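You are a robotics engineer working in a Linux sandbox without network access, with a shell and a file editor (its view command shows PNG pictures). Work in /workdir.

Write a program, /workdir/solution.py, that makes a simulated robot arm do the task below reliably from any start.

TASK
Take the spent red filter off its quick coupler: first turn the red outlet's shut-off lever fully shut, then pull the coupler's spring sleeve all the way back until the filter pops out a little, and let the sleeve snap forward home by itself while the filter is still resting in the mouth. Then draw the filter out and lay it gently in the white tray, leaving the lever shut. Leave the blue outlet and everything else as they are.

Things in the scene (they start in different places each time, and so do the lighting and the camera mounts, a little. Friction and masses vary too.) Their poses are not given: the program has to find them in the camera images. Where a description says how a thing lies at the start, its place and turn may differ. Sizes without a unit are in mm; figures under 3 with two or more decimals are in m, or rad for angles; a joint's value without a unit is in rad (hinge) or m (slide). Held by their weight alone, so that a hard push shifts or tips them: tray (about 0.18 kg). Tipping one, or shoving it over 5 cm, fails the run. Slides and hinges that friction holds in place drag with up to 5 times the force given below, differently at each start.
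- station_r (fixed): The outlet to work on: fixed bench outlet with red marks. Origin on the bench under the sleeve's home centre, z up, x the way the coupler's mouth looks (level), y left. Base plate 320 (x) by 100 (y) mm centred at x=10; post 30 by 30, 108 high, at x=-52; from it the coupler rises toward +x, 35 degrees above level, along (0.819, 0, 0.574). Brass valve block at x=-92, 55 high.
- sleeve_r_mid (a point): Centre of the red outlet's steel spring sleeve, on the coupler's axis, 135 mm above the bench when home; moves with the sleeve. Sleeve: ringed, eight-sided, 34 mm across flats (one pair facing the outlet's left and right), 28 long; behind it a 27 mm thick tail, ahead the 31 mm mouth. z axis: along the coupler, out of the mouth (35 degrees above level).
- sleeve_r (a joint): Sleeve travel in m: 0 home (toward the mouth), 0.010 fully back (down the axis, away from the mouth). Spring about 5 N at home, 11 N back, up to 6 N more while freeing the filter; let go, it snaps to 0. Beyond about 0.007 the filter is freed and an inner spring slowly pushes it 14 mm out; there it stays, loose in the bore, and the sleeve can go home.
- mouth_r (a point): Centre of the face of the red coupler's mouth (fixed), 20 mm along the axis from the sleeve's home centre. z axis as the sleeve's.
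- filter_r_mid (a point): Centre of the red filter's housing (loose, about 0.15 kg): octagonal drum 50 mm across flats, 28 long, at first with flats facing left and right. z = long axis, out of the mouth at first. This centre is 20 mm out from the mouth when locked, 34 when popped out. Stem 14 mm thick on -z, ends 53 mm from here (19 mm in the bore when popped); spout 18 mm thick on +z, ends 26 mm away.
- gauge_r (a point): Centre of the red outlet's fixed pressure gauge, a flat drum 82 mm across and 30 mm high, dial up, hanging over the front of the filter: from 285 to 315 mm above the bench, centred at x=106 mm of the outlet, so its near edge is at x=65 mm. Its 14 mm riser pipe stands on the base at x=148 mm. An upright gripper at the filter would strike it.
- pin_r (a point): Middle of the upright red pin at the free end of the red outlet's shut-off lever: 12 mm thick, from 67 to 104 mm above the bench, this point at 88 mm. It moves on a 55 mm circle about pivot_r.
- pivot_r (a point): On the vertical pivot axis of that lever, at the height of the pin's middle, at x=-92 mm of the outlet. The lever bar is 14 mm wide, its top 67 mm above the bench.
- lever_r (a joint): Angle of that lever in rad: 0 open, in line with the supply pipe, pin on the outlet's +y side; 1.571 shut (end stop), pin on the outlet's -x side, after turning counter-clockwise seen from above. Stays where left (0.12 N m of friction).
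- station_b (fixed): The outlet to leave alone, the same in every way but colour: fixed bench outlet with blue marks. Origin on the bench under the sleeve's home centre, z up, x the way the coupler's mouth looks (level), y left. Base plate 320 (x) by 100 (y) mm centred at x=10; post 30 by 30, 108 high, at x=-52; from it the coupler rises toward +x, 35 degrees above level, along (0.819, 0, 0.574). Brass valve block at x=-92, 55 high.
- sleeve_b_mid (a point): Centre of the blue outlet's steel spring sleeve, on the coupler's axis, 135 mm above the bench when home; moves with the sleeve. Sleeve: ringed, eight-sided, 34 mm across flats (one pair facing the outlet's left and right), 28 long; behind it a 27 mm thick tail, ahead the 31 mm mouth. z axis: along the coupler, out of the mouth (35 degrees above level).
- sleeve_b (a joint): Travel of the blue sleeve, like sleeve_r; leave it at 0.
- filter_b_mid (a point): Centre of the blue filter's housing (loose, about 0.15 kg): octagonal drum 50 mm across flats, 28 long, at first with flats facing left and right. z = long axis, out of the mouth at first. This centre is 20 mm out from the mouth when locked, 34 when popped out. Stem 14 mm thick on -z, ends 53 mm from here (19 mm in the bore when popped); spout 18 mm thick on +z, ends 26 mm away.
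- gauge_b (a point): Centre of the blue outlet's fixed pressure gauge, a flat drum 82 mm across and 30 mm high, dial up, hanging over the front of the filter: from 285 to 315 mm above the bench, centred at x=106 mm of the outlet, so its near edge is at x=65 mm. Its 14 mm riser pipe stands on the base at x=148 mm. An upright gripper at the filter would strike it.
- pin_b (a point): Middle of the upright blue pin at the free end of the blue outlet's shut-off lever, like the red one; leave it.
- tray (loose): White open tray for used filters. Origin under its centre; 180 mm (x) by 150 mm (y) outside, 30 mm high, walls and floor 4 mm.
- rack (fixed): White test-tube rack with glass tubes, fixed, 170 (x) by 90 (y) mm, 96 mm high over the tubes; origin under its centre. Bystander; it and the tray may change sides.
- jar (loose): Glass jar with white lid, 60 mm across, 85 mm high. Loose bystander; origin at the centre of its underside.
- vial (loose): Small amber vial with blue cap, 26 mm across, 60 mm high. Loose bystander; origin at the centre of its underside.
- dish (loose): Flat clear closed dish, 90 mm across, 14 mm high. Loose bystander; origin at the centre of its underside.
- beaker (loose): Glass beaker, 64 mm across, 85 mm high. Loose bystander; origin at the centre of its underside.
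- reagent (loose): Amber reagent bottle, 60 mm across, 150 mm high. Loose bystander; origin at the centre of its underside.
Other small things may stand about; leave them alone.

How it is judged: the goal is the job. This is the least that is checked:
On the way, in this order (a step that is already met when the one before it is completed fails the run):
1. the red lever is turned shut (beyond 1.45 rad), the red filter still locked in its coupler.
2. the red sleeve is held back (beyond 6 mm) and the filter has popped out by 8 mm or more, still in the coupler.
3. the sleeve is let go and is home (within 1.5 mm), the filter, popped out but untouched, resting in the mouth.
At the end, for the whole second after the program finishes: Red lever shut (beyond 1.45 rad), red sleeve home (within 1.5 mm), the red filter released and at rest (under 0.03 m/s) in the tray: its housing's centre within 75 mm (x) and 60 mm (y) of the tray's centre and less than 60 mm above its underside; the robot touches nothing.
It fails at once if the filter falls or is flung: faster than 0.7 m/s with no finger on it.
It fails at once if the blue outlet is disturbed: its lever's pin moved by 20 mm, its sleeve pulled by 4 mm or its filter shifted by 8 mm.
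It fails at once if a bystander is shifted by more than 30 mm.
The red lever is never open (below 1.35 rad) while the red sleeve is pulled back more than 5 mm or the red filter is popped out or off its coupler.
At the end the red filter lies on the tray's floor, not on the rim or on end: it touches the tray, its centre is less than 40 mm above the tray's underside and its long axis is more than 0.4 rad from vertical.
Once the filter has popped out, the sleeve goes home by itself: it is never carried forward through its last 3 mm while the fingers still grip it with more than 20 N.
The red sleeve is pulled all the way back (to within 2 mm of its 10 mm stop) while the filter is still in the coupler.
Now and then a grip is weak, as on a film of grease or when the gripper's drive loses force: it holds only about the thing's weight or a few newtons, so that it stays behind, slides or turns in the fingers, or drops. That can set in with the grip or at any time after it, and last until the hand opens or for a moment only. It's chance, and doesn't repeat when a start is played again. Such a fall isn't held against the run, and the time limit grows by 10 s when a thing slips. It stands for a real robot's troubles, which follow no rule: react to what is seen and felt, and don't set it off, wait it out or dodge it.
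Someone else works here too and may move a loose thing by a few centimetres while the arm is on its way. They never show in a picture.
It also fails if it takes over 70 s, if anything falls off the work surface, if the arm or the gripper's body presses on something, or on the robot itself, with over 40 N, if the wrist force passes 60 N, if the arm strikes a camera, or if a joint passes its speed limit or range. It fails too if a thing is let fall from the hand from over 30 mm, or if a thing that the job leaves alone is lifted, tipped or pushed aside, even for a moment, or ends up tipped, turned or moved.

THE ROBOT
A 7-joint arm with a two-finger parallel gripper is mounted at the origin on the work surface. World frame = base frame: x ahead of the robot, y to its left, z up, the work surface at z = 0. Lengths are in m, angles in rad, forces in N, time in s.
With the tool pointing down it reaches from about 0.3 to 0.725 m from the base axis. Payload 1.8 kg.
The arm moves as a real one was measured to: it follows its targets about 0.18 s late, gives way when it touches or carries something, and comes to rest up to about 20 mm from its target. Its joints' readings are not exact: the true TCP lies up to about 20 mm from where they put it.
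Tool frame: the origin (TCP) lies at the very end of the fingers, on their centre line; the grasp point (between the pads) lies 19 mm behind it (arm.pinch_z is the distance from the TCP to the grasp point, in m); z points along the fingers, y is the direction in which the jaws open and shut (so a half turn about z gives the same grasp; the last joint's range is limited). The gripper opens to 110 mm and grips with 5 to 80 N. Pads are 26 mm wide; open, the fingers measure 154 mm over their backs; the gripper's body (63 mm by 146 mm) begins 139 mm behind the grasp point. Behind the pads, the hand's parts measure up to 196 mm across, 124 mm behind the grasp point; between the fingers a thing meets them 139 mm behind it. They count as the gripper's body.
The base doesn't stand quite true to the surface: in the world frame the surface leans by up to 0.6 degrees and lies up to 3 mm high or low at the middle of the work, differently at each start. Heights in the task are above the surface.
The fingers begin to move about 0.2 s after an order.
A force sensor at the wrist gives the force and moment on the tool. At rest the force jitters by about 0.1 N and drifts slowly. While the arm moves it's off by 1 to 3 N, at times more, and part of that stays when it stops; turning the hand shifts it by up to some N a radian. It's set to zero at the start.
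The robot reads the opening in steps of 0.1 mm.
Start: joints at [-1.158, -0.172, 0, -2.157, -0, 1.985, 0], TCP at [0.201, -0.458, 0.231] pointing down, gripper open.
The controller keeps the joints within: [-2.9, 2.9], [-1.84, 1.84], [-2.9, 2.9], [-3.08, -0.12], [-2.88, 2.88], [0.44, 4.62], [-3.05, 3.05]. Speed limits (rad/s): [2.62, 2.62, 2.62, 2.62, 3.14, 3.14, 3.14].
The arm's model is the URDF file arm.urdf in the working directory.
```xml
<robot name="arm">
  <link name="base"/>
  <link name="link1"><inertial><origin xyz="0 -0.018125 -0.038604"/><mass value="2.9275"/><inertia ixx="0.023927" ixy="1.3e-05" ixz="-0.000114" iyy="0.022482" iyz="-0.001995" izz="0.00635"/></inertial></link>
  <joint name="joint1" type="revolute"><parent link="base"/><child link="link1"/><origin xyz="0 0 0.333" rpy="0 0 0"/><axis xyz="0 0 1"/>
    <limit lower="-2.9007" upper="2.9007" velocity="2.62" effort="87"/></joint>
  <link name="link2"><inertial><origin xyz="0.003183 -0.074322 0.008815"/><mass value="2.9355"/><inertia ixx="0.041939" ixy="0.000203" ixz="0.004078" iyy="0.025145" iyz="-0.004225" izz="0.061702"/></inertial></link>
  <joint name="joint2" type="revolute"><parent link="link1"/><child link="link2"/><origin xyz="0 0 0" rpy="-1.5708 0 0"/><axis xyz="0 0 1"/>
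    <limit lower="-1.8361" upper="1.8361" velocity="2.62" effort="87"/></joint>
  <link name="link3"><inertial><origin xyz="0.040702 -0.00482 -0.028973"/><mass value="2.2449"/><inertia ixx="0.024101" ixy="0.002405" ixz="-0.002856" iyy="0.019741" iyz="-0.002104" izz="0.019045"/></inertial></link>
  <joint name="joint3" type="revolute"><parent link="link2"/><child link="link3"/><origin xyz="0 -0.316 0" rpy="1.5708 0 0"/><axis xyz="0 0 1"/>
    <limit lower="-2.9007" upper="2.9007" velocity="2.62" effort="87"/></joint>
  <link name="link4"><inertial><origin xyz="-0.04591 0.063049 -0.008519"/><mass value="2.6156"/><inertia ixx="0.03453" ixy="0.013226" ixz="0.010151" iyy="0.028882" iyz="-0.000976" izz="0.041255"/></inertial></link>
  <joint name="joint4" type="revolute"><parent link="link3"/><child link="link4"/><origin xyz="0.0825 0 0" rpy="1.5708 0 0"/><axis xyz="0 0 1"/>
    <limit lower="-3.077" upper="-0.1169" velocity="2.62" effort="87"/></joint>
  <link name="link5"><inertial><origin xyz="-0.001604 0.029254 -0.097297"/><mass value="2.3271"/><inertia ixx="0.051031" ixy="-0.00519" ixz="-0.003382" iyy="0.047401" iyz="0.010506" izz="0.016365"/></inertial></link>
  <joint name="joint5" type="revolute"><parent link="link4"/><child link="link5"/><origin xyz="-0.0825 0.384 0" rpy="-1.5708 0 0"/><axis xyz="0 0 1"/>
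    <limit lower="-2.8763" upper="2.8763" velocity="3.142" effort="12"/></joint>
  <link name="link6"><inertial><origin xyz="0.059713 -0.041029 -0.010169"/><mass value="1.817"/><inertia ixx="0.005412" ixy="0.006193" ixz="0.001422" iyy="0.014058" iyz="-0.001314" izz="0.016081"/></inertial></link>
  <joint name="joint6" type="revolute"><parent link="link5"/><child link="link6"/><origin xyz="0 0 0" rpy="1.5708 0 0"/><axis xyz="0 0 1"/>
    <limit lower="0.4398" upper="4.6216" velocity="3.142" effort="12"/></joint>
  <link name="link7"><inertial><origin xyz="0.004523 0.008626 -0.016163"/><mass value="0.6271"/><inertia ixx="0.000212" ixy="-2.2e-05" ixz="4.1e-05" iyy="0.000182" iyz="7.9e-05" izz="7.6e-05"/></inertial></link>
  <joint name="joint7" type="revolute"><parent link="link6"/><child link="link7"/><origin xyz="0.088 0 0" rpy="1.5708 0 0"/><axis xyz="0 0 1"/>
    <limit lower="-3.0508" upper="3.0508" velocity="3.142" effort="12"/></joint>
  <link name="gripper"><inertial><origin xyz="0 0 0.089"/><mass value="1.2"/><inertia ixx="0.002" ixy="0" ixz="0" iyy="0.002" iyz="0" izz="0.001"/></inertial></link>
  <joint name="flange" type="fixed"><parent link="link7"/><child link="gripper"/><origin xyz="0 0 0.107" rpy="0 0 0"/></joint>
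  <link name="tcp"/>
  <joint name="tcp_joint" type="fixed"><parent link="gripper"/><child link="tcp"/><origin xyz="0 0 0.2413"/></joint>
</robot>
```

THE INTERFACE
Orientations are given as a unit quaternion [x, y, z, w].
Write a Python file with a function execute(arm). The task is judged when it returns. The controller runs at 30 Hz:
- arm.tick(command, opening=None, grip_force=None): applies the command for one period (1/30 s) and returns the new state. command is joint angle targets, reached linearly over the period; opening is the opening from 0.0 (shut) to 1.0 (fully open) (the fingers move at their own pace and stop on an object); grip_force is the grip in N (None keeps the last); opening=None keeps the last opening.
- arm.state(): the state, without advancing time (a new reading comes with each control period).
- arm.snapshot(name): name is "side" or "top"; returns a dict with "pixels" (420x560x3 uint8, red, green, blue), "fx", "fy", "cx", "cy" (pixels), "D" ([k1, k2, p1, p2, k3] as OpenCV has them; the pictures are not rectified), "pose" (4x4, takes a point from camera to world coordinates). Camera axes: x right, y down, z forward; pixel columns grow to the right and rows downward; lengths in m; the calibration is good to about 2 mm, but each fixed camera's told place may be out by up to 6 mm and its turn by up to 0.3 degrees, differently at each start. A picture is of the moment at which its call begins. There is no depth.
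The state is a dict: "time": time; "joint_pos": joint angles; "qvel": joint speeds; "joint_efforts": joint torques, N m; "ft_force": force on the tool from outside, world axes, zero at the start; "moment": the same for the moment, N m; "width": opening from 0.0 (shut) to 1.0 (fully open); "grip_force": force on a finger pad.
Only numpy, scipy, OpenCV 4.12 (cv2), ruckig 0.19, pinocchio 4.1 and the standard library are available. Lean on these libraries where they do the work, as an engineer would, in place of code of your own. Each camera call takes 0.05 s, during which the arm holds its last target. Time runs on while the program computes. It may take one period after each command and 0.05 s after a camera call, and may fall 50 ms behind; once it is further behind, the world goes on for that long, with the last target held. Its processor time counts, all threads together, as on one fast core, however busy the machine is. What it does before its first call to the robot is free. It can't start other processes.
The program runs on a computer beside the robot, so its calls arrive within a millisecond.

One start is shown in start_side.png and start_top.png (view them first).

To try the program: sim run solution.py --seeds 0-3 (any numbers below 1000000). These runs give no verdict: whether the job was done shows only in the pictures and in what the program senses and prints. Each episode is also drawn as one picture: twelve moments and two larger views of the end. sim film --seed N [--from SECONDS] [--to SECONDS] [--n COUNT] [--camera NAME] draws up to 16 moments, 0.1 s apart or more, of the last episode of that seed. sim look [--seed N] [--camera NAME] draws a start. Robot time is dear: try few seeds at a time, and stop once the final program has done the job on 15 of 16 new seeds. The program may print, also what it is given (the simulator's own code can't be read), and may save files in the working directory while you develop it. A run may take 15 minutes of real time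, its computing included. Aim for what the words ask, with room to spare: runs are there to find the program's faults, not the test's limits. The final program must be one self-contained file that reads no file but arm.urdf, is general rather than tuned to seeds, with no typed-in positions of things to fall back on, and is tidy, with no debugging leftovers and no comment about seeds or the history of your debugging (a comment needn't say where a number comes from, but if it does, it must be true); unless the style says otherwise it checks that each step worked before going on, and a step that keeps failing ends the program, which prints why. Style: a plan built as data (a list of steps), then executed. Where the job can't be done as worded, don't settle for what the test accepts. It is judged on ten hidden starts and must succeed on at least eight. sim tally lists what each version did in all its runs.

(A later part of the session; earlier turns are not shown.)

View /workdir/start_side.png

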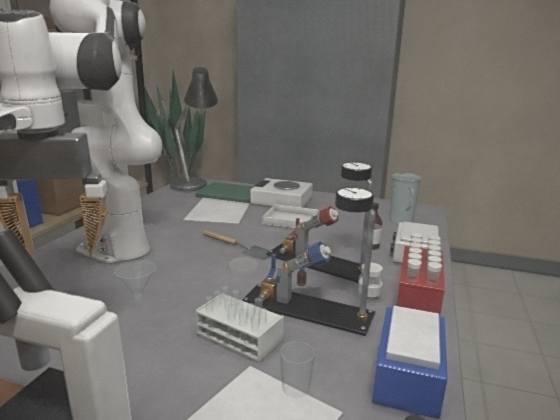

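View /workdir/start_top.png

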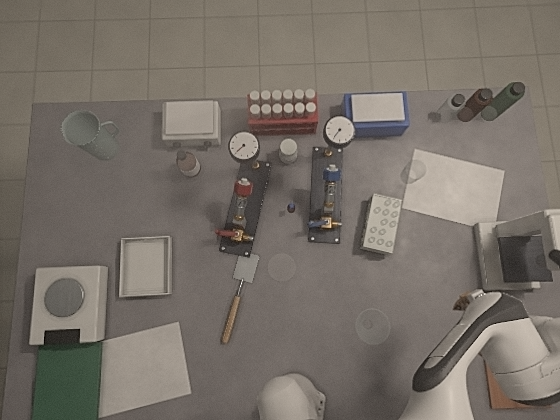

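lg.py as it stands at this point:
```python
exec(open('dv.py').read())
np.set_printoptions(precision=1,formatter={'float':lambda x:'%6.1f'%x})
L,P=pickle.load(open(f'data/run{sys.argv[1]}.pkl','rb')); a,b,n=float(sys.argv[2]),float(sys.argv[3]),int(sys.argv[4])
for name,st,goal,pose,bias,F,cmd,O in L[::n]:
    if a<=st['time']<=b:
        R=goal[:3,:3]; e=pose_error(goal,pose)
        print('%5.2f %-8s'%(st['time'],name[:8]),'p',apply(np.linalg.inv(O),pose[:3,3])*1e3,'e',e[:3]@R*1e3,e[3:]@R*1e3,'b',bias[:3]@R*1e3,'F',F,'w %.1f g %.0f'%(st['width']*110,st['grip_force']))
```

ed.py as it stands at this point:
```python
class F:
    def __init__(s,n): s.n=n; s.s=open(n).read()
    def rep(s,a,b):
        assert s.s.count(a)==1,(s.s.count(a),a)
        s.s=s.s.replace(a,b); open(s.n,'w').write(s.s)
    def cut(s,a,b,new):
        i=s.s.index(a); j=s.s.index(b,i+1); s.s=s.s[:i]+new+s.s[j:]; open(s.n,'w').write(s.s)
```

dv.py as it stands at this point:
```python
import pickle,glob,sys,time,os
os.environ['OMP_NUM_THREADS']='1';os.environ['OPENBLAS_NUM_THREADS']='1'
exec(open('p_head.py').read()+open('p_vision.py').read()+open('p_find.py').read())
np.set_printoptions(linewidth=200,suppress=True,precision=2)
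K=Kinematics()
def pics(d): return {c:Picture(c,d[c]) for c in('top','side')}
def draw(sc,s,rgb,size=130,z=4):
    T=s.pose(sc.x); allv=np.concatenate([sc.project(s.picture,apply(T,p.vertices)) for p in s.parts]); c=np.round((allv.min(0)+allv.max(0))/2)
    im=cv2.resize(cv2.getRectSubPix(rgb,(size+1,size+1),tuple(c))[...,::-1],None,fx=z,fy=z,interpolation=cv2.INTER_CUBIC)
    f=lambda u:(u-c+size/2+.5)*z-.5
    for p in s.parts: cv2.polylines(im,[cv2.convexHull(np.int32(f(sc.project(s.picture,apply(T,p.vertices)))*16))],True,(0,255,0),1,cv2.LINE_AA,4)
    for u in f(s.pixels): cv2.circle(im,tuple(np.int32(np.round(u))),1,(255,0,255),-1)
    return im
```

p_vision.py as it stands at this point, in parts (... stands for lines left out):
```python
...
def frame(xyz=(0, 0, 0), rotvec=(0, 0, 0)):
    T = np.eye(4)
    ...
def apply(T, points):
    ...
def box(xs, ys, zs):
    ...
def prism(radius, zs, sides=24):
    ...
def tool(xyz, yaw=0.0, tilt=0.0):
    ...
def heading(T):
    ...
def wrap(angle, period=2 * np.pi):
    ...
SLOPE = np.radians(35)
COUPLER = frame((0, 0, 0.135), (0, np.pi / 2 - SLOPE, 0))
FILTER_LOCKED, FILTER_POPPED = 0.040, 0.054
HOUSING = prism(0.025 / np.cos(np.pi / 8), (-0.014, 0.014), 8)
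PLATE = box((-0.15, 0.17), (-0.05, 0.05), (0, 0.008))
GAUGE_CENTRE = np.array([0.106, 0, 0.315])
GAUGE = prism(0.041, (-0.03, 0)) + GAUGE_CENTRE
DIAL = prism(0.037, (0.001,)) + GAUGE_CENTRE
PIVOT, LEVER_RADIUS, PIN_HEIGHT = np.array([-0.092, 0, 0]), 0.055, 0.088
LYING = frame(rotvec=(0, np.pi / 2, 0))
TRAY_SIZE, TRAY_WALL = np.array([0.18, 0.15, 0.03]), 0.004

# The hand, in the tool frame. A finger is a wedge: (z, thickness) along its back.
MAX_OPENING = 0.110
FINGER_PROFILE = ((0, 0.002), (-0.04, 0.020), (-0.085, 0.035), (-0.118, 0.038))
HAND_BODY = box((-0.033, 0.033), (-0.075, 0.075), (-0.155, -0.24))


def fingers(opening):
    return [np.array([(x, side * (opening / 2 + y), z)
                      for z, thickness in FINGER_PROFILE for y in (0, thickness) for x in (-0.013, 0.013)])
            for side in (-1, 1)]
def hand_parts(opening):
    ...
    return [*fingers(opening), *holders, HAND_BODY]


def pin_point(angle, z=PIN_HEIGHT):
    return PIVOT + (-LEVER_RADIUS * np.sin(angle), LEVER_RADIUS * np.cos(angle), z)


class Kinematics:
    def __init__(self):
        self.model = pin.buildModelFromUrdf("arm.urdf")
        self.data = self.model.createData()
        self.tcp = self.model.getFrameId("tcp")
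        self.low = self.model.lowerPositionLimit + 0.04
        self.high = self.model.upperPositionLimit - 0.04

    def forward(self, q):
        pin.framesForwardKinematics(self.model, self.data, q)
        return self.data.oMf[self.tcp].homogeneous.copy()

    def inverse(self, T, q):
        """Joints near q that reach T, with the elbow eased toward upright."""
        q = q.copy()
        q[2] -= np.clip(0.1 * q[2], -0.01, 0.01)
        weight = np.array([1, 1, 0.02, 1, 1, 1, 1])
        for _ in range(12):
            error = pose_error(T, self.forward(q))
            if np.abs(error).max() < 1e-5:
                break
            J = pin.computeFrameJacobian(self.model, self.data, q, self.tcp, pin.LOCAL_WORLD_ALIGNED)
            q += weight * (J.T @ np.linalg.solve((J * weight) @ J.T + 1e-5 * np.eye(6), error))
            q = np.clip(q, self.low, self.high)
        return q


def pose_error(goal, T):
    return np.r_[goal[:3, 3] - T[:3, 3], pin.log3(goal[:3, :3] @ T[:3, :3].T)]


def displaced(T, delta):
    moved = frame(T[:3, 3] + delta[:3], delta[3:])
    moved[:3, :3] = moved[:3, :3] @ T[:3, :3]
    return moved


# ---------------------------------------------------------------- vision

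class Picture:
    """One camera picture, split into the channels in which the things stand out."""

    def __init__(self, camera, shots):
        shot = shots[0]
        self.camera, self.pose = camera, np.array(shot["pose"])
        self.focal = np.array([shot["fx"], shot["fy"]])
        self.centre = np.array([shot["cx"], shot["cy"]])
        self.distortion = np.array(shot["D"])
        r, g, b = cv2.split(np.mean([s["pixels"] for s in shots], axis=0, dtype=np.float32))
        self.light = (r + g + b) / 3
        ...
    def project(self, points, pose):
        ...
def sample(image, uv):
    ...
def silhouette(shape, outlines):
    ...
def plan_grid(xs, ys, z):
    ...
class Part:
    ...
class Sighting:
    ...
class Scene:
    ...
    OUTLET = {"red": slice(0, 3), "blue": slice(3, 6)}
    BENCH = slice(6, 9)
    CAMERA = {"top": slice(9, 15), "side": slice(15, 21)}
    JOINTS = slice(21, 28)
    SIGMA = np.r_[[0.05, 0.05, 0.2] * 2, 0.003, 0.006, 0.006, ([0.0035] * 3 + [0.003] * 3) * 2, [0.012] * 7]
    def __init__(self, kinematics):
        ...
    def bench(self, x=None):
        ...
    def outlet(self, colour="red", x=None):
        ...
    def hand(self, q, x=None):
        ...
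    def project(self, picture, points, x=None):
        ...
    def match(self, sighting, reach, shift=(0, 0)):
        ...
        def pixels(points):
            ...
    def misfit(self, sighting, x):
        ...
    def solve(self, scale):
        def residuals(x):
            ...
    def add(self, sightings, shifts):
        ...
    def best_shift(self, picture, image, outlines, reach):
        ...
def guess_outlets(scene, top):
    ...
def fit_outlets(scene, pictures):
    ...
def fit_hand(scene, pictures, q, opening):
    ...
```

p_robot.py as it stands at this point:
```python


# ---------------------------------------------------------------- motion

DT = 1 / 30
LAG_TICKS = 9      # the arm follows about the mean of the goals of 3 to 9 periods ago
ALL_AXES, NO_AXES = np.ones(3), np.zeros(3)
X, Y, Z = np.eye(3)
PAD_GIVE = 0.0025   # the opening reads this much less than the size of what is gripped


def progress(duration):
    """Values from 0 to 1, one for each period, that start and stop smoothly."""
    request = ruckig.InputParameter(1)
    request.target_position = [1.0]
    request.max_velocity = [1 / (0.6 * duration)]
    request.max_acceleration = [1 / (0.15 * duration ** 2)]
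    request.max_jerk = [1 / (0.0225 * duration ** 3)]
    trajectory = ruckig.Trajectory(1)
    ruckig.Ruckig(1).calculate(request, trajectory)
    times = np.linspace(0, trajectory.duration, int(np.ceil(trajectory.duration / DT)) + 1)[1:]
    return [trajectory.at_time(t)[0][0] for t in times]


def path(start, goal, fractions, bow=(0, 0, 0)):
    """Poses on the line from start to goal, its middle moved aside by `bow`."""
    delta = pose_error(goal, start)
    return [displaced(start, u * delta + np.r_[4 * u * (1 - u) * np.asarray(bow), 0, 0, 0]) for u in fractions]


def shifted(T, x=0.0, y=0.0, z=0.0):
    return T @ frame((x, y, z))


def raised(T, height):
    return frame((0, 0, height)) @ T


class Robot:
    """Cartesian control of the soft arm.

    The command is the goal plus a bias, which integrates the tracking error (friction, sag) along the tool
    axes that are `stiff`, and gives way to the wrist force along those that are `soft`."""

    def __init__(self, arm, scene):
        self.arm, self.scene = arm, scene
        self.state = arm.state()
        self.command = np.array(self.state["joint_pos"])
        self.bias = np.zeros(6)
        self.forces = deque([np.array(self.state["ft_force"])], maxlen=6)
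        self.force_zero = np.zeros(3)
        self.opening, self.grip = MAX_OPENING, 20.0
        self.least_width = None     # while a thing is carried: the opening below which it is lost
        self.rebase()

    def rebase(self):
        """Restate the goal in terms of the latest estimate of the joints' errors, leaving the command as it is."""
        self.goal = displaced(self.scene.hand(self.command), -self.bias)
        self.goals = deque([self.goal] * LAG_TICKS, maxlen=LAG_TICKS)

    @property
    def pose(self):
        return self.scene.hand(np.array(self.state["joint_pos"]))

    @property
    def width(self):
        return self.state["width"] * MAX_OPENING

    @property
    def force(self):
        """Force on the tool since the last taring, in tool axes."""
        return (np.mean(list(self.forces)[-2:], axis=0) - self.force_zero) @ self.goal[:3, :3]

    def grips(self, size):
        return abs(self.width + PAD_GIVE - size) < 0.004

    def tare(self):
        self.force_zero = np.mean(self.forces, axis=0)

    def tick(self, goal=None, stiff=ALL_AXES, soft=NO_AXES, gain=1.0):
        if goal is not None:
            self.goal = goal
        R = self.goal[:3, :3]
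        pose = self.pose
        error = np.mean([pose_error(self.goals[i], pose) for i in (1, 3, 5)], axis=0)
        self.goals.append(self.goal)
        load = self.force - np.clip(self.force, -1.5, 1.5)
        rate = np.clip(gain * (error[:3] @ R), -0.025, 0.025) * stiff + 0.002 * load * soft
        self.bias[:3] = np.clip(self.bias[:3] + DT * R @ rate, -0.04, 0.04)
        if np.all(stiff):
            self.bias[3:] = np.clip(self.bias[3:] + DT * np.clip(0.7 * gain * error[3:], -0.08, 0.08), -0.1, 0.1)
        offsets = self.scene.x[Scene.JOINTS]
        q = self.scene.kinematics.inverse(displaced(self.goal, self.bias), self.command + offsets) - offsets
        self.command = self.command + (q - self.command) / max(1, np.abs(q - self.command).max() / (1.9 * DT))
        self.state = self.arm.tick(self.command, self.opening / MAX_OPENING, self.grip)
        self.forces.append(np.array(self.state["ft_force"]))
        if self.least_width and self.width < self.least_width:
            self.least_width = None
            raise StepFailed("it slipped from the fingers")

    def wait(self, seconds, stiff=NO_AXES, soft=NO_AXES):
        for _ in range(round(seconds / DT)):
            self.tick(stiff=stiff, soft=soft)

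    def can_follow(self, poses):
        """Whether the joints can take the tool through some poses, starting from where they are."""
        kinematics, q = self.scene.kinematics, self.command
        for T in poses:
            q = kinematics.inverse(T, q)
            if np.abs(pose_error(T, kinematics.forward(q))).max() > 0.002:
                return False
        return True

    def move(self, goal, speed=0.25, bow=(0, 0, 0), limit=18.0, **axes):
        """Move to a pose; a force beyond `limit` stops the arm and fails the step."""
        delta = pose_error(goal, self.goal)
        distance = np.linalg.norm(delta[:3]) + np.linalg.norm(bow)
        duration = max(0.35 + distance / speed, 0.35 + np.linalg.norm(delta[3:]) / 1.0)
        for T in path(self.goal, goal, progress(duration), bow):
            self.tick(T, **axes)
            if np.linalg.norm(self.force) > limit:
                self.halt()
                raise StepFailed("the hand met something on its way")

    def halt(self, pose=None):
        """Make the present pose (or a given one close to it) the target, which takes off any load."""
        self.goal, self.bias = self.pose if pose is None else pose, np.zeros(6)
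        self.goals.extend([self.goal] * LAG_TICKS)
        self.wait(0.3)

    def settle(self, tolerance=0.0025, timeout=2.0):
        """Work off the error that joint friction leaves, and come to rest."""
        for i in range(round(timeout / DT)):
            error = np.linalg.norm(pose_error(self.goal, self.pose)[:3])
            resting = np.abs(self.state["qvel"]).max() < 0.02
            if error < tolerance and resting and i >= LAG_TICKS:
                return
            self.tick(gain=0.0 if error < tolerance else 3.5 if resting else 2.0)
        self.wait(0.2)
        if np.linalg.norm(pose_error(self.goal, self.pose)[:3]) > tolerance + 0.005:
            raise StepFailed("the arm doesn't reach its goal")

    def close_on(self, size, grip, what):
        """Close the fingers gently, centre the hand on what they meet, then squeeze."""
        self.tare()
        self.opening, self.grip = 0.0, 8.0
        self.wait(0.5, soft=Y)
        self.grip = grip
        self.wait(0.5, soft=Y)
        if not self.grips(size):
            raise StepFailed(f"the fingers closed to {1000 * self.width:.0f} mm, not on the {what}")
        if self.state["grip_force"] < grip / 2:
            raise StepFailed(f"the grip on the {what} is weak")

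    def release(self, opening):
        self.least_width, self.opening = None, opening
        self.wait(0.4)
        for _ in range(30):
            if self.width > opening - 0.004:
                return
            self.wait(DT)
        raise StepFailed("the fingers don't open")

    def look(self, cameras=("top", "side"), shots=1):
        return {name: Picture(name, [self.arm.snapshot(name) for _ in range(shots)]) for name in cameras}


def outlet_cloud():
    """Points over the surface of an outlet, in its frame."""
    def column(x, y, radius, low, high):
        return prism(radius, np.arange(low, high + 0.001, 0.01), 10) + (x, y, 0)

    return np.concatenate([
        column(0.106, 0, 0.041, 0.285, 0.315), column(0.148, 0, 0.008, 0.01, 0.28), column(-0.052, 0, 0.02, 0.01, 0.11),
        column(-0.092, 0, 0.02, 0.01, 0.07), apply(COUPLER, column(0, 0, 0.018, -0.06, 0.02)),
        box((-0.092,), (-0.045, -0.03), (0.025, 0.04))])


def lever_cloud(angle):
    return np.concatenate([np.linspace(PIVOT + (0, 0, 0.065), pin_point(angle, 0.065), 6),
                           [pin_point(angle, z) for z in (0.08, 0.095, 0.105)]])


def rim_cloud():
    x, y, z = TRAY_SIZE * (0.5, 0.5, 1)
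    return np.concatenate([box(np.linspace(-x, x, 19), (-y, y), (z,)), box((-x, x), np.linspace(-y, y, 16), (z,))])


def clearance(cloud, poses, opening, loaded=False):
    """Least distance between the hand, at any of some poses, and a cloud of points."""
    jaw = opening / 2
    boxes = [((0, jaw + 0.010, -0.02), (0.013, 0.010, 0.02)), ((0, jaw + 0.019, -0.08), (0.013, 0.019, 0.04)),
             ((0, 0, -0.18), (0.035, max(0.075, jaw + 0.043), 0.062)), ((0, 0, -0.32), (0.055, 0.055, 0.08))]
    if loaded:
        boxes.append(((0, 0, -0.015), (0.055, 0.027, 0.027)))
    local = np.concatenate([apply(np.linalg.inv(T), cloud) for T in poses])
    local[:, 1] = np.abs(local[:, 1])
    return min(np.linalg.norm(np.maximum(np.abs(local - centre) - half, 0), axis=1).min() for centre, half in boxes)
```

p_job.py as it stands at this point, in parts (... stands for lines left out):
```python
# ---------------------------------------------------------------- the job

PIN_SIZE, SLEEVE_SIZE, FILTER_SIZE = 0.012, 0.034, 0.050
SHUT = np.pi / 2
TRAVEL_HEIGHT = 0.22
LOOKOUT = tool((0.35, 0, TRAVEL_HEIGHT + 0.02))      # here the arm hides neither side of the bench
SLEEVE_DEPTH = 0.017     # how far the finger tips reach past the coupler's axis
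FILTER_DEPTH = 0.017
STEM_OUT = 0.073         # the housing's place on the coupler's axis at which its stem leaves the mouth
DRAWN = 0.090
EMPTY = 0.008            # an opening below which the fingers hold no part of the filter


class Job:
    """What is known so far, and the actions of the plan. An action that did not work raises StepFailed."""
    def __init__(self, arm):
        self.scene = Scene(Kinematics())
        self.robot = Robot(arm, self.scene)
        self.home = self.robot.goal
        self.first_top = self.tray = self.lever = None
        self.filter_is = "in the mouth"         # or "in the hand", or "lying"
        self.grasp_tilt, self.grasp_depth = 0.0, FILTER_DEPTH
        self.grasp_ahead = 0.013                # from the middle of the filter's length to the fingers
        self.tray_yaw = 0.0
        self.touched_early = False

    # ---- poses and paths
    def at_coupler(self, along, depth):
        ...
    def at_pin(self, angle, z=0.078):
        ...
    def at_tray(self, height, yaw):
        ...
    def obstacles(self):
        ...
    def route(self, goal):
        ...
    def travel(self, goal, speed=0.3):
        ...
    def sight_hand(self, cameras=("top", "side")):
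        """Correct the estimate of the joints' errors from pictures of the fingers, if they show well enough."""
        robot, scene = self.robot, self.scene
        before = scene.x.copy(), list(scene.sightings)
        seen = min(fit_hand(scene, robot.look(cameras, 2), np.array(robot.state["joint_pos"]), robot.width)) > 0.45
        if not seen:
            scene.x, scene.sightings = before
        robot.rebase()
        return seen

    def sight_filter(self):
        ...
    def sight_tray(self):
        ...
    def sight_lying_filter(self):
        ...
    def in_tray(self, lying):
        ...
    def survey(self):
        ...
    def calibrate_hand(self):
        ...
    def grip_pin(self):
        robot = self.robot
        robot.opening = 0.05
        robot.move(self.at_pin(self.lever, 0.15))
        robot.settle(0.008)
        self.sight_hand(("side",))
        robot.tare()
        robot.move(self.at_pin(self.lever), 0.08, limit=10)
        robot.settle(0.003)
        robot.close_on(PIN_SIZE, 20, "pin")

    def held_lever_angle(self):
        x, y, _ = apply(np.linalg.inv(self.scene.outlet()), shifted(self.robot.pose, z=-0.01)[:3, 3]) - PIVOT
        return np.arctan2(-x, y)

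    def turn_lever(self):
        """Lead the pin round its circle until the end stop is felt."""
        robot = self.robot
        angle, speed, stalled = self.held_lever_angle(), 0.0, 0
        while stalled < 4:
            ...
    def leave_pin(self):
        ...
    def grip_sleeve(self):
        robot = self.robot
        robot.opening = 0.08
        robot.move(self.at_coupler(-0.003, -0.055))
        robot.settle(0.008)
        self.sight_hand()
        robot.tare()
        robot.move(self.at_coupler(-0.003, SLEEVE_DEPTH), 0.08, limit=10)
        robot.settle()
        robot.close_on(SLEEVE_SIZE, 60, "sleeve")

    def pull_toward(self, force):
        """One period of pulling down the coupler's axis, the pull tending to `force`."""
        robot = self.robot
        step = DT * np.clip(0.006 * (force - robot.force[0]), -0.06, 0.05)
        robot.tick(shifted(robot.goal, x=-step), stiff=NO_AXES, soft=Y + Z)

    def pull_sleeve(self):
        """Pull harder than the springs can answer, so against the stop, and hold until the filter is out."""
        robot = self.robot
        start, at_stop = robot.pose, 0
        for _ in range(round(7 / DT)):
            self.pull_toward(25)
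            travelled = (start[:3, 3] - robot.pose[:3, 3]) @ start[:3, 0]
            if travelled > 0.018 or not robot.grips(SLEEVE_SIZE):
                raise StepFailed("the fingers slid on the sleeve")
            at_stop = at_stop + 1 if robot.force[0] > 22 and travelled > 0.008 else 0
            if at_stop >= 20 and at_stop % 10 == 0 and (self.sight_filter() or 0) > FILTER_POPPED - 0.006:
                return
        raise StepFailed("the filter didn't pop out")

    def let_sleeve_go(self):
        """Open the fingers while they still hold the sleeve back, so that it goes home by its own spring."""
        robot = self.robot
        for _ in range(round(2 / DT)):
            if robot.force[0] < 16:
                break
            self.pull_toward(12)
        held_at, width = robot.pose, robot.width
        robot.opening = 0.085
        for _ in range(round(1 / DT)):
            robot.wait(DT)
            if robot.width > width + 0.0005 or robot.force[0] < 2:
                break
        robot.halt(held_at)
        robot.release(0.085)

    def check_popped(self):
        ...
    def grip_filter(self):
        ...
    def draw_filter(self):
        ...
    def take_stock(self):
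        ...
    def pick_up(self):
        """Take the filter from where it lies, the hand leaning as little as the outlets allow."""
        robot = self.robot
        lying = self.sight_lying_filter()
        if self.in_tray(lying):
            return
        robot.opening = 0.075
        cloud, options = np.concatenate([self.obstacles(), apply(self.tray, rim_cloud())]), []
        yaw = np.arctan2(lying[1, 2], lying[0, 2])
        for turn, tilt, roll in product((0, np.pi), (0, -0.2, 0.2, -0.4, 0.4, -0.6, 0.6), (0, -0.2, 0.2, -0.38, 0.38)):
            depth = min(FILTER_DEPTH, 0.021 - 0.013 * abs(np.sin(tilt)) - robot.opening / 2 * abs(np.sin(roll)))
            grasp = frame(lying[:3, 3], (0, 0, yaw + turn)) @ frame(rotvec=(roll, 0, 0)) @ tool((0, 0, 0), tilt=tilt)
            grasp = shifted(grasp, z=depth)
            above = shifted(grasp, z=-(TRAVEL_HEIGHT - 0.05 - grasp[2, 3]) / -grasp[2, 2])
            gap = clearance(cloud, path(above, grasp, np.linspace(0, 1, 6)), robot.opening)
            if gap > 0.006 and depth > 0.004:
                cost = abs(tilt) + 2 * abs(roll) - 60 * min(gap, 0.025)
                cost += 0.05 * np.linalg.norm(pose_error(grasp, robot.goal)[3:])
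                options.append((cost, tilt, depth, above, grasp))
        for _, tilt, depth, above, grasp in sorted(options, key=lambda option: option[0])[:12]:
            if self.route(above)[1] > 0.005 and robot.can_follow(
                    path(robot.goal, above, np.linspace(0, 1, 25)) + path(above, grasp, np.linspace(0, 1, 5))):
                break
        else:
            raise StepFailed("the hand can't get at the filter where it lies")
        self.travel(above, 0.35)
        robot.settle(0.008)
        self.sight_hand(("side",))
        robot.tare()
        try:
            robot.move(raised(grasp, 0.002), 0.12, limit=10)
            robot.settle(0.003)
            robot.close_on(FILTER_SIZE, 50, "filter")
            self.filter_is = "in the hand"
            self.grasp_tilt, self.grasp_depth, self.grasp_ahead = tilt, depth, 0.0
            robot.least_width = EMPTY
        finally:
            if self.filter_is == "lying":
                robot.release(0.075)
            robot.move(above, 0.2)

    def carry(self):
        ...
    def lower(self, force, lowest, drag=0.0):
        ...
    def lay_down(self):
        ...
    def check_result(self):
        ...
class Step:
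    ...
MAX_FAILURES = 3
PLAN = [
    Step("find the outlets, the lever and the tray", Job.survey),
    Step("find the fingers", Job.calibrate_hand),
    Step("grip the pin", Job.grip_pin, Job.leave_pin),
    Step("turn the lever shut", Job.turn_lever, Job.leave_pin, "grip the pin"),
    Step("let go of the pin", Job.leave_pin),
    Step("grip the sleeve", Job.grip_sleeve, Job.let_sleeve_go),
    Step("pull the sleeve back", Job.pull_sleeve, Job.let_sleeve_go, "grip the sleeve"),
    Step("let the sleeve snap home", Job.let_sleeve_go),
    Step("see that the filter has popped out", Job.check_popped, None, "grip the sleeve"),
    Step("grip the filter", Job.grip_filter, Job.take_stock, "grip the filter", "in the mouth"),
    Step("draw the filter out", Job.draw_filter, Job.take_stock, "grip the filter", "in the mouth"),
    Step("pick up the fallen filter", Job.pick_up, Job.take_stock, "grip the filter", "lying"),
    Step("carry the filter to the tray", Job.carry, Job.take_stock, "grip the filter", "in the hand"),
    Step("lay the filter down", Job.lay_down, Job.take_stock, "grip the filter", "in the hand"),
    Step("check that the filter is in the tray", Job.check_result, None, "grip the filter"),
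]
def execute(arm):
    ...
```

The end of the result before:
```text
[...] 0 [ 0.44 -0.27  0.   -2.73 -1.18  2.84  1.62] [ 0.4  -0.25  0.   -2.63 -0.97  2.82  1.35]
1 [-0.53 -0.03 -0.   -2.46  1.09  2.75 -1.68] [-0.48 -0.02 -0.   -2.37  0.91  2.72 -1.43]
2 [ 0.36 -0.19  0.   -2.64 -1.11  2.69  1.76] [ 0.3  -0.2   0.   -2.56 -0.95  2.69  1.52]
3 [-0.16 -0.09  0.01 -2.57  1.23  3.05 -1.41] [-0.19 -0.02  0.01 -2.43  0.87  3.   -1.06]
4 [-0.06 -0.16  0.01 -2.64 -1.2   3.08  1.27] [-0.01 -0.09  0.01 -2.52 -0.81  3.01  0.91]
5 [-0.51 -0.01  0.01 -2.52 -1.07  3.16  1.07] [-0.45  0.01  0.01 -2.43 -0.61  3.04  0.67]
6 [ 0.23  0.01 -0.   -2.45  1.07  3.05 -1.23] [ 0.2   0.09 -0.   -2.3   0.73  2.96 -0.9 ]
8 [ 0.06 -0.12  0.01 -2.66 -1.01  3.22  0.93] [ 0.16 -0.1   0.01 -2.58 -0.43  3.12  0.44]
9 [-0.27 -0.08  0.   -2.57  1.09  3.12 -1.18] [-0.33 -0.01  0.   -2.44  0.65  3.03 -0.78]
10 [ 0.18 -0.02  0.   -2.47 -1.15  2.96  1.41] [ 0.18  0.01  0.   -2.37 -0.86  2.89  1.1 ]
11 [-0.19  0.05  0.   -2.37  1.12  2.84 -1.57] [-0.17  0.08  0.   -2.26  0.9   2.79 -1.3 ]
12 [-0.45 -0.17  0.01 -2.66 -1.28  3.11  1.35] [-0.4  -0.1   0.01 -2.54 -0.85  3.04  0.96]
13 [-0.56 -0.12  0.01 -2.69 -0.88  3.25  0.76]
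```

```bash
cd /workdir; python3 lg.py 7 38 40.3 4; sim film --seed 7 --from 37.5 --to 40.5 --n 4 --camera side; python3 - <<'E'
exec(open('dv.py').read())
L,P=pickle.load(open('data/run7.pkl','rb'))
p=[p for p in P if p[0]=='pick_up']; print([(a[1],a[2]['time']) for a in p[:7]])
t=p[2][3]['pixels'][100:280,220:460]; s=p[1][3]['pixels'][170:350,200:440]; s2=p[4][3]['pixels'][170:350,200:440]
cv2.imwrite('o.png',cv2.resize(np.hstack([t,s,s2])[...,::-1],None,fx=2.7,fy=2.7,interpolation=cv2.INTER_CUBIC))
E
```

View /workdir/o.png

```text
38.13 pick_up  p [  82.8  119.6  167.4] e [  -0.6    0.2    1.3] [   8.6    1.2   -0.8] b [   1.9   10.8  -10.1] F [   0.1   -0.1    0.1] w 75.0 g 0
38.27 pick_up  p [  82.8  119.6  167.3] e [  -0.6    0.1    3.1] [   8.8    1.2   -0.8] b [   1.8   10.8   -9.9] F [  -0.0   -0.2    0.0] w 75.0 g 0
38.40 pick_up  p [  82.1  119.2  166.5] e [  -0.4   -0.6    9.1] [  10.7    1.2   -0.7] b [   1.7   10.8   -9.8] F [   0.2   -0.4   -0.2] w 75.0 g 0
38.53 pick_up  p [  79.5  117.7  163.2] e [   0.4   -3.5   19.1] [  18.0    1.6   -0.7] b [   1.7   10.6   -9.4] F [  -0.0   -0.2   -0.4] w 75.0 g 0
38.67 pick_up  p [  76.3  114.8  155.7] e [   1.1   -7.4   30.2] [  25.1    1.0   -0.9] b [   1.8    9.9   -8.7] F [   0.5   -0.3   -1.1] w 75.0 g 0
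38.80 pick_up  p [  75.9  111.6  142.4] e [   1.4   -9.2   37.3] [  23.7   -1.5   -0.9] b [   1.9    8.7   -7.4] F [   0.2   -0.3   -0.8] w 75.0 g 0
38.93 pick_up  p [  77.2  108.0  122.6] e [   1.8   -9.6   37.8] [  21.7   -2.7   -0.7] b [   2.2    7.4   -5.8] F [   0.1    0.3   -0.4] w 75.0 g 0
39.07 pick_up  p [  79.6  103.8   99.1] e [   1.9   -9.3   34.6] [  20.8   -2.6   -0.7] b [   2.4    6.1   -4.3] F [   0.2   -0.4   -0.3] w 75.0 g 0
39.20 pick_up  p [  88.1   99.8   84.1] e [  -3.4    3.7    0.4] [ -11.1   -6.7   -1.5] b [   0.0    0.0    0.0] F [   3.3    4.4  -25.4] w 74.9 g 8
39.33 pick_up  p [  93.3   98.6   85.4] e [  -7.4    7.6    0.8] [ -23.7  -10.2   -5.1] b [   0.0    0.0    0.0] F [   1.4    1.1   -7.6] w 75.0 g 3
39.47 pick_up  p [  93.4   99.1   85.7] e [  -7.1    7.9    1.3] [ -24.2  -10.4   -4.6] b [   0.0    0.0    0.0] F [   1.7    0.6   -4.2] w 75.0 g 2
39.60 pick_up  p [  93.4   99.1   85.7] e [  -7.1    7.9    1.3] [ -24.2  -10.4   -4.6] b [   0.0    0.0    0.0] F [   1.7    0.6   -4.0] w 75.0 g 2
39.73 pick_up  p [  93.4   99.1   85.7] e [  -7.1    7.9    1.3] [ -24.2  -10.4   -4.6] b [   0.0    0.0    0.0] F [   1.8    0.6   -4.2] w 75.0 g 2
39.87 pick_up  p [  93.4   99.1   85.7] e [  -7.1    7.9    1.3] [ -24.2  -10.4   -4.6] b [   0.0    0.0    0.0] F [   1.7    0.5   -4.3] w 75.0 g 2
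40.00 pick_up  p [  93.4   99.1   85.7] e [  -7.1    7.7   -1.7] [ -23.6  -10.5   -4.7] b [  -0.9    1.0    0.2] F [   1.8    0.6   -4.3] w 75.0 g 2
40.13 pick_up  p [  93.3   99.1   85.8] e [  -6.9    6.5  -18.4] [ -19.9  -11.4   -4.7] b [  -1.9    2.1    0.3] F [   1.8    0.3   -3.9] w 75.0 g 2
40.27 pick_up  p [  91.0   99.7   88.9] e [  -5.7    3.0  -39.4] [  -7.7  -12.8   -3.4] b [  -2.8    3.0   -0.3] F [   0.5    0.1    0.3] w 75.0 g 0
picture: /workdir/pics/part_2_7.png
[('top', 33.45), ('side', 33.5833), ('top', 33.7167), ('top', 33.7667), ('side', 37.85), ('side', 37.9), ('top', 44.5167)]
```

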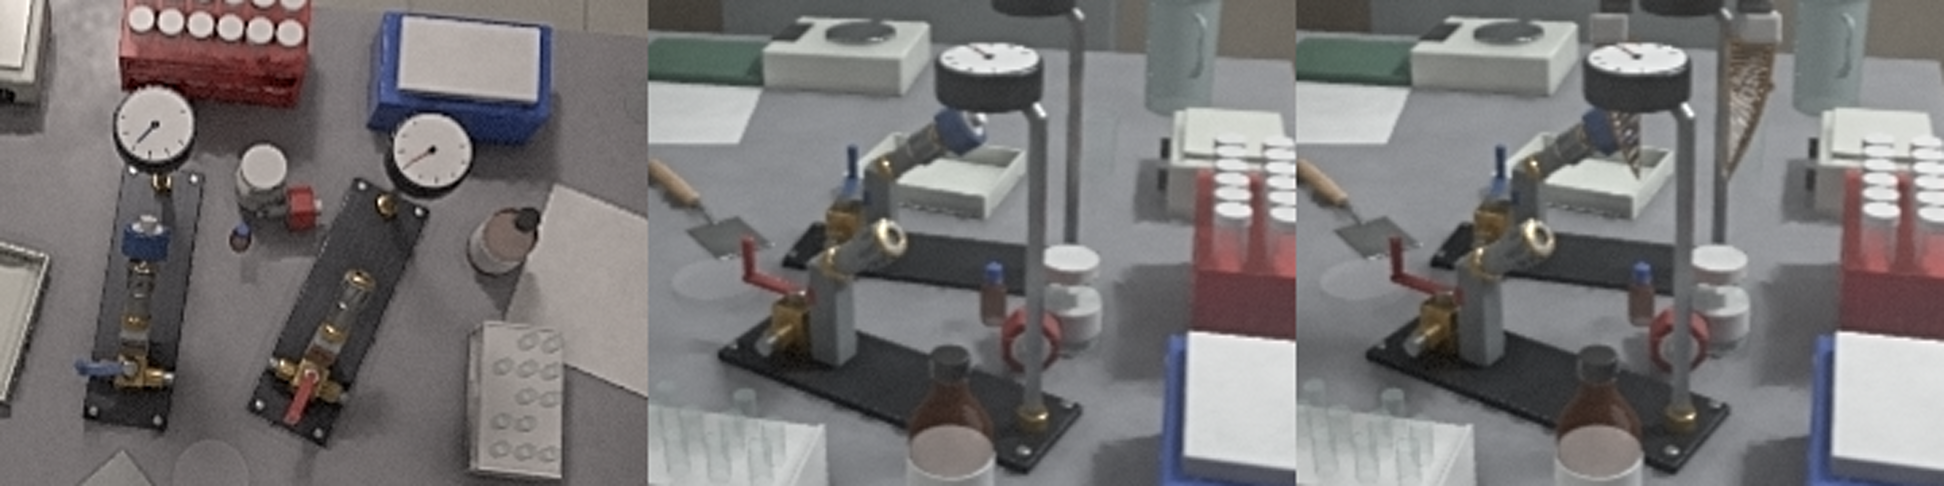

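```bash
cd /workdir; python3 - <<'E'
from ed import F
f=F('p_vision.py')
f.cut('class Kinematics:','def pose_error','''class Kinematics:
    # Stiffness of the arm's controller, fitted to its joint torques: at each joint, and at the flange.
    JOINT_STIFFNESS = np.diag([40.0, 30, 50, 25, 35, 25, 10])
    FLANGE_STIFFNESS = np.diag([400.0] * 3 + [15.0] * 3)

    def __init__(self):
        self.model = pin.buildModelFromUrdf("arm.urdf")
        self.data = self.model.createData()
        self.tcp, self.flange = self.model.getFrameId("tcp"), self.model.getFrameId("gripper")
        self.low = self.model.lowerPositionLimit + 0.04
        self.high = self.model.upperPositionLimit - 0.04

    def forward(self, q):
        pin.framesForwardKinematics(self.model, self.data, q)
        return self.data.oMf[self.tcp].homogeneous.copy()

    def jacobian(self, q, frame_id):
        return pin.computeFrameJacobian(self.model, self.data, q, frame_id, pin.LOCAL_WORLD_ALIGNED)

    def inverse(self, T, last):
        """Joints near `last` that reach T, with elbow and wrist kept near their middle.

        The coupler lies close to a singularity of the wrist; there the tool's turn gives way, never its place."""
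        weight = np.array([1e8] * 3 + [1e4] * 3)
        steady, centring = 400.0, np.array([0, 0, 40.0, 0, 25.0, 0, 0])
        q = last.copy()
        for _ in range(8):
            J = self.jacobian(q, self.tcp)
            gradient = J.T @ (weight * pose_error(T, self.forward(q))) - steady * (q - last) - centring * q
            step = np.linalg.solve((J.T * weight) @ J + np.diag(steady + centring), gradient)
            q = np.clip(q + step, self.low, self.high)
            if np.abs(step).max() < 1e-4:
                break
        return q

    def deflection(self, q, force):
        """How far the joints' targets must lead for the fingers, held still, to push with a force."""
        J = self.jacobian(q, self.flange)
        stiffness = self.JOINT_STIFFNESS + J.T @ self.FLANGE_STIFFNESS @ J
        lever = self.forward(q)[:3, 2] * -PAD_CENTRE
        return np.linalg.solve(stiffness, self.jacobian(q, self.tcp).T @ np.r_[force, np.cross(lever, force)])


''')
f.rep("MAX_OPENING = 0.110\n","MAX_OPENING = 0.110\nPAD_CENTRE = 0.017       # how far the finger tips reach past the axis of what they grip\n")
f=F('p_robot.py')
f.rep('''    axes that are `stiff`, and gives way to the wrist force along those that are `soft`."""''','''    axes that are `stiff`, and gives way to the wrist force along those that are `soft`. On top of it the
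    hand can `push` with a force, given in tool axes."""''')
f.rep('''        self.command = np.array(self.state["joint_pos"])
        self.bias = np.zeros(6)
''','''        self.command = self.target = self.joints     # the target is the command without the push
        self.bias, self.push = np.zeros(6), np.zeros(3)
''')
f.rep("displaced(self.scene.hand(self.command), -self.bias)","displaced(self.scene.hand(self.target), -self.bias)")
f.rep('''    @property
    def pose(self):
        return self.scene.hand(np.array(self.state["joint_pos"]))
''','''    @property
    def joints(self):
        return np.array(self.state["joint_pos"])

    @property
    def pose(self):
        return self.scene.hand(self.joints)
''')
f.rep("        self.goals.append(self.goal)\n","")
f.cut("        offsets = self.scene.x[Scene.JOINTS]\n","        self.state = self.arm.tick",'''        kinematics, offsets = self.scene.kinematics, self.scene.x[Scene.JOINTS]
        self.target = kinematics.inverse(displaced(self.goal, self.bias), self.target + offsets) - offsets
        self.goals.append(displaced(self.scene.hand(self.target), -self.bias))
        step = self.target + kinematics.deflection(self.target, R @ self.push) - self.command
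        self.command = self.command + step / max(1, np.abs(step).max() / (MAX_JOINT_SPEED * DT))
''')
f.rep("LAG_TICKS = 9 ","MAX_JOINT_SPEED = 1.9\nLAG_TICKS = 9 ")
f.cut("    def halt(","    def settle",'''    def halt(self, joints=None):
        """Make the present joints (or given ones close to them) the target, which takes off any load."""
        self.target = self.joints if joints is None else joints
        self.bias, self.push = np.zeros(6), np.zeros(3)
        self.rebase()
        self.wait(0.3)

''')
f.rep('''kinematics, q = self.scene.kinematics, self.command
''','''kinematics, q = self.scene.kinematics, self.target
''')
f.rep('''            if np.abs(pose_error(T, kinematics.forward(q))).max() > 0.002:
''','''            error = pose_error(T, kinematics.forward(q))
            if np.linalg.norm(error[:3]) > 0.002 or np.linalg.norm(error[3:]) > 0.15:
''')
f=F('p_job.py')
f.rep("SLEEVE_DEPTH = 0.017     # how far the finger tips reach past the coupler's axis\nFILTER_DEPTH = 0.017\n","")
f.s=f.s.replace("SLEEVE_DEPTH","PAD_CENTRE").replace("FILTER_DEPTH","PAD_CENTRE").replace('np.array(robot.state["joint_pos"])','robot.joints')
f.cut("        step = DT * np.clip(0.006","    def pull_sleeve",'''        robot.push[0] = max(robot.push[0] - DT * np.clip(2.5 * (force - robot.force[0]), -25, 18), -40)
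        robot.tick(stiff=NO_AXES, soft=Y + Z)

''')
f.rep('''        start, at_stop = robot.pose, 0
''','''        start, at_stop = shifted(robot.pose, z=-PAD_CENTRE), 0
''')
f.rep("(start[:3, 3] - robot.pose[:3, 3]) @ start[:3, 0]","(start - shifted(robot.pose, z=-PAD_CENTRE))[:3, 3] @ start[:3, 0]")
f.rep("travelled > 0.008","travelled > 0.007")
f.rep("held_at, width = robot.pose, robot.width","held_at, width = robot.joints, robot.width")
f.rep("        self.touched_early = False\n","        self.touched_early = False\n        self.blocked_ways = []                  # directions from which the lying filter could not be reached\n")
f.rep("            if gap > 0.006 and depth > 0.004:\n","            if gap > 0.006 and depth > 0.004 and all(way @ grasp[:3, 2] < np.cos(0.3) for way in self.blocked_ways):\n")
f.cut("        robot.tare()\n        try:","    def carry",'''        robot.tare()
        try:
            robot.move(raised(grasp, 0.002), 0.07, limit=6)
        except StepFailed:
            self.blocked_ways.append(grasp[:3, 2])
            robot.move(above, 0.2)
            raise
        robot.settle(0.003)
        robot.close_on(FILTER_SIZE, 50, "filter")
        self.filter_is, robot.least_width = "in the hand", EMPTY
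        self.grasp_tilt, self.grasp_depth, self.grasp_ahead = tilt, depth - 0.002, 0.0
        robot.move(above, 0.2)

''')
E
cat > sweep.py <<'E'
exec(open('dv.py').read()); exec(open('p_robot.py').read()); exec(open('p_job.py').read())
class A:
    def __init__(s): s.q=np.array([-1.158,-0.165,0,-2.157,0,1.985,0.]); s.log=[]; s.h=deque([s.q]*7,maxlen=7)
    def state(s): return dict(joint_pos=s.h[0],ft_force=np.zeros(3),width=.5,qvel=np.zeros(7))
    def tick(s,q,o,g): s.h.append(q); s.log.append(q); return s.state()
rng=np.random.default_rng(1); res=[]
for i in range(int(sys.argv[1])):
    a=A(); j=Job(a); r=j.robot; x=rng.uniform(.46,.64); y=rng.uniform(-.25,.25); yaw=np.clip(np.arctan2(y,x)+rng.normal(0,.25)*(i%2)+rng.normal(0,.04),-.65,.65)
    j.scene.x[:6]=x,y,yaw,5,5,0; j.lever=0.; worst=np.zeros(3); 
    T=r.tick
    def tick(goal=None,**k):
        T(goal,**k); e=pose_error(displaced(r.goal,r.bias),K.forward(r.command)); worst[0]=max(worst[0],np.linalg.norm(e[:3])*1e3)
    r.tick=tick; oe=[]
    for g,sp in[(j.at_coupler(0,-.085),.35),(j.at_pin(0,.15),.25),(j.at_pin(0),.1),(j.at_pin(1.57),.1),(j.at_pin(1.57,.16),.2),(j.at_coupler(0,-.055),.25),(j.at_coupler(0,.017),.08),(j.at_coupler(.054,.017),.09),(j.at_coupler(.09,.017),.035),(j.at_coupler(.09,-.053),.15)]:
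        r.move(g,sp); r.wait(.4); oe.append(pose_error(g,r.pose)[3:]@g[:3,:3])
        if len(oe)==7: qs=r.target.copy(); dq=K.deflection(qs,-30*g[:3,0])
    Q=np.array(a.log); res.append([x,y,yaw,worst[0],abs(np.diff(Q,axis=0)).max()*30,*oe[6],*oe[7],abs(oe[8]-oe[7]).max(),qs[4],qs[5],Q[:,3].min(),abs(Q[:,6]).max(),(qs+dq)[3],abs(dq).max()])
res=np.array(res); np.set_printoptions(precision=3)
print('x y yaw poserr speed | sleeve rot | filter rot | draw drift q5 q6 q4min q7max q4pull dq'); print(res.min(0)); print(res.max(0)); print(res[np.argsort(-abs(res[:,5]))[:6]]); print(res[np.argsort(-abs(res[:,3]))[:3]])
E
time python3 sweep.py 80
```

```text
x y yaw poserr speed | sleeve rot | filter rot | draw drift q5 q6 q4min q7max q4pull dq
[ 0.464 -0.247 -0.65   0.001  1.356 -0.033 -0.02   0.001 -0.011 -0.002  0.001  0.001 -1.114  2.915 -3.037  1.262 -3.147  0.093]
[ 0.64   0.235  0.638 66.054  1.9    0.027  0.027  0.002  0.007  0.009  0.001  0.005  1.118  3.291 -2.549  2.189 -2.424  0.133]
[[ 0.566  0.17   0.193  0.006  1.663 -0.033  0.018  0.002 -0.007  0.002  0.001  0.003 -0.471  3.202 -2.913  1.805 -2.752  0.12 ]
 [ 0.579 -0.127 -0.282  0.004  1.679 -0.03   0.005  0.002 -0.007  0.001  0.001  0.003 -0.218  3.237 -2.789  1.766 -2.772  0.118]
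 [ 0.602  0.053  0.168  0.005  1.861  0.027  0.015  0.001  0.005  0.001  0.001  0.002  0.48   3.197 -2.811  1.594 -2.71   0.122]
 [ 0.572 -0.125 -0.096  0.007  1.854  0.027  0.024  0.001  0.007  0.004  0.001  0.002  0.629  3.18  -2.798  1.549 -2.749  0.122]
 [ 0.552  0.225  0.335  0.003  1.683 -0.026  0.002  0.002 -0.006 -0.     0.001  0.003 -0.164  3.242 -2.935  1.75  -2.765  0.118]
 [ 0.555  0.056  0.018  0.003  1.68  -0.02   0.001  0.001 -0.009  0.001  0.001  0.005 -0.105  3.265 -2.919  1.789 -2.885  0.115]]
[[ 0.465 -0.027 -0.166 66.054  1.586 -0.008 -0.02   0.002 -0.004 -0.001  0.001  0.001 -0.087  3.265 -3.037  1.849 -3.147  0.11 ]
 [ 0.477  0.05   0.097 44.     1.645 -0.001 -0.004  0.002 -0.001 -0.002  0.001  0.001 -0.002  3.287 -3.037  1.722 -3.131  0.113]
 [ 0.479  0.067  0.081 34.048  1.646 -0.004 -0.003  0.001 -0.003 -0.001  0.001  0.001 -0.036  3.284 -3.037  1.78  -3.116  0.112]]

real	0m13.095s
user	0m12.859s
sys	0m0.192s
```

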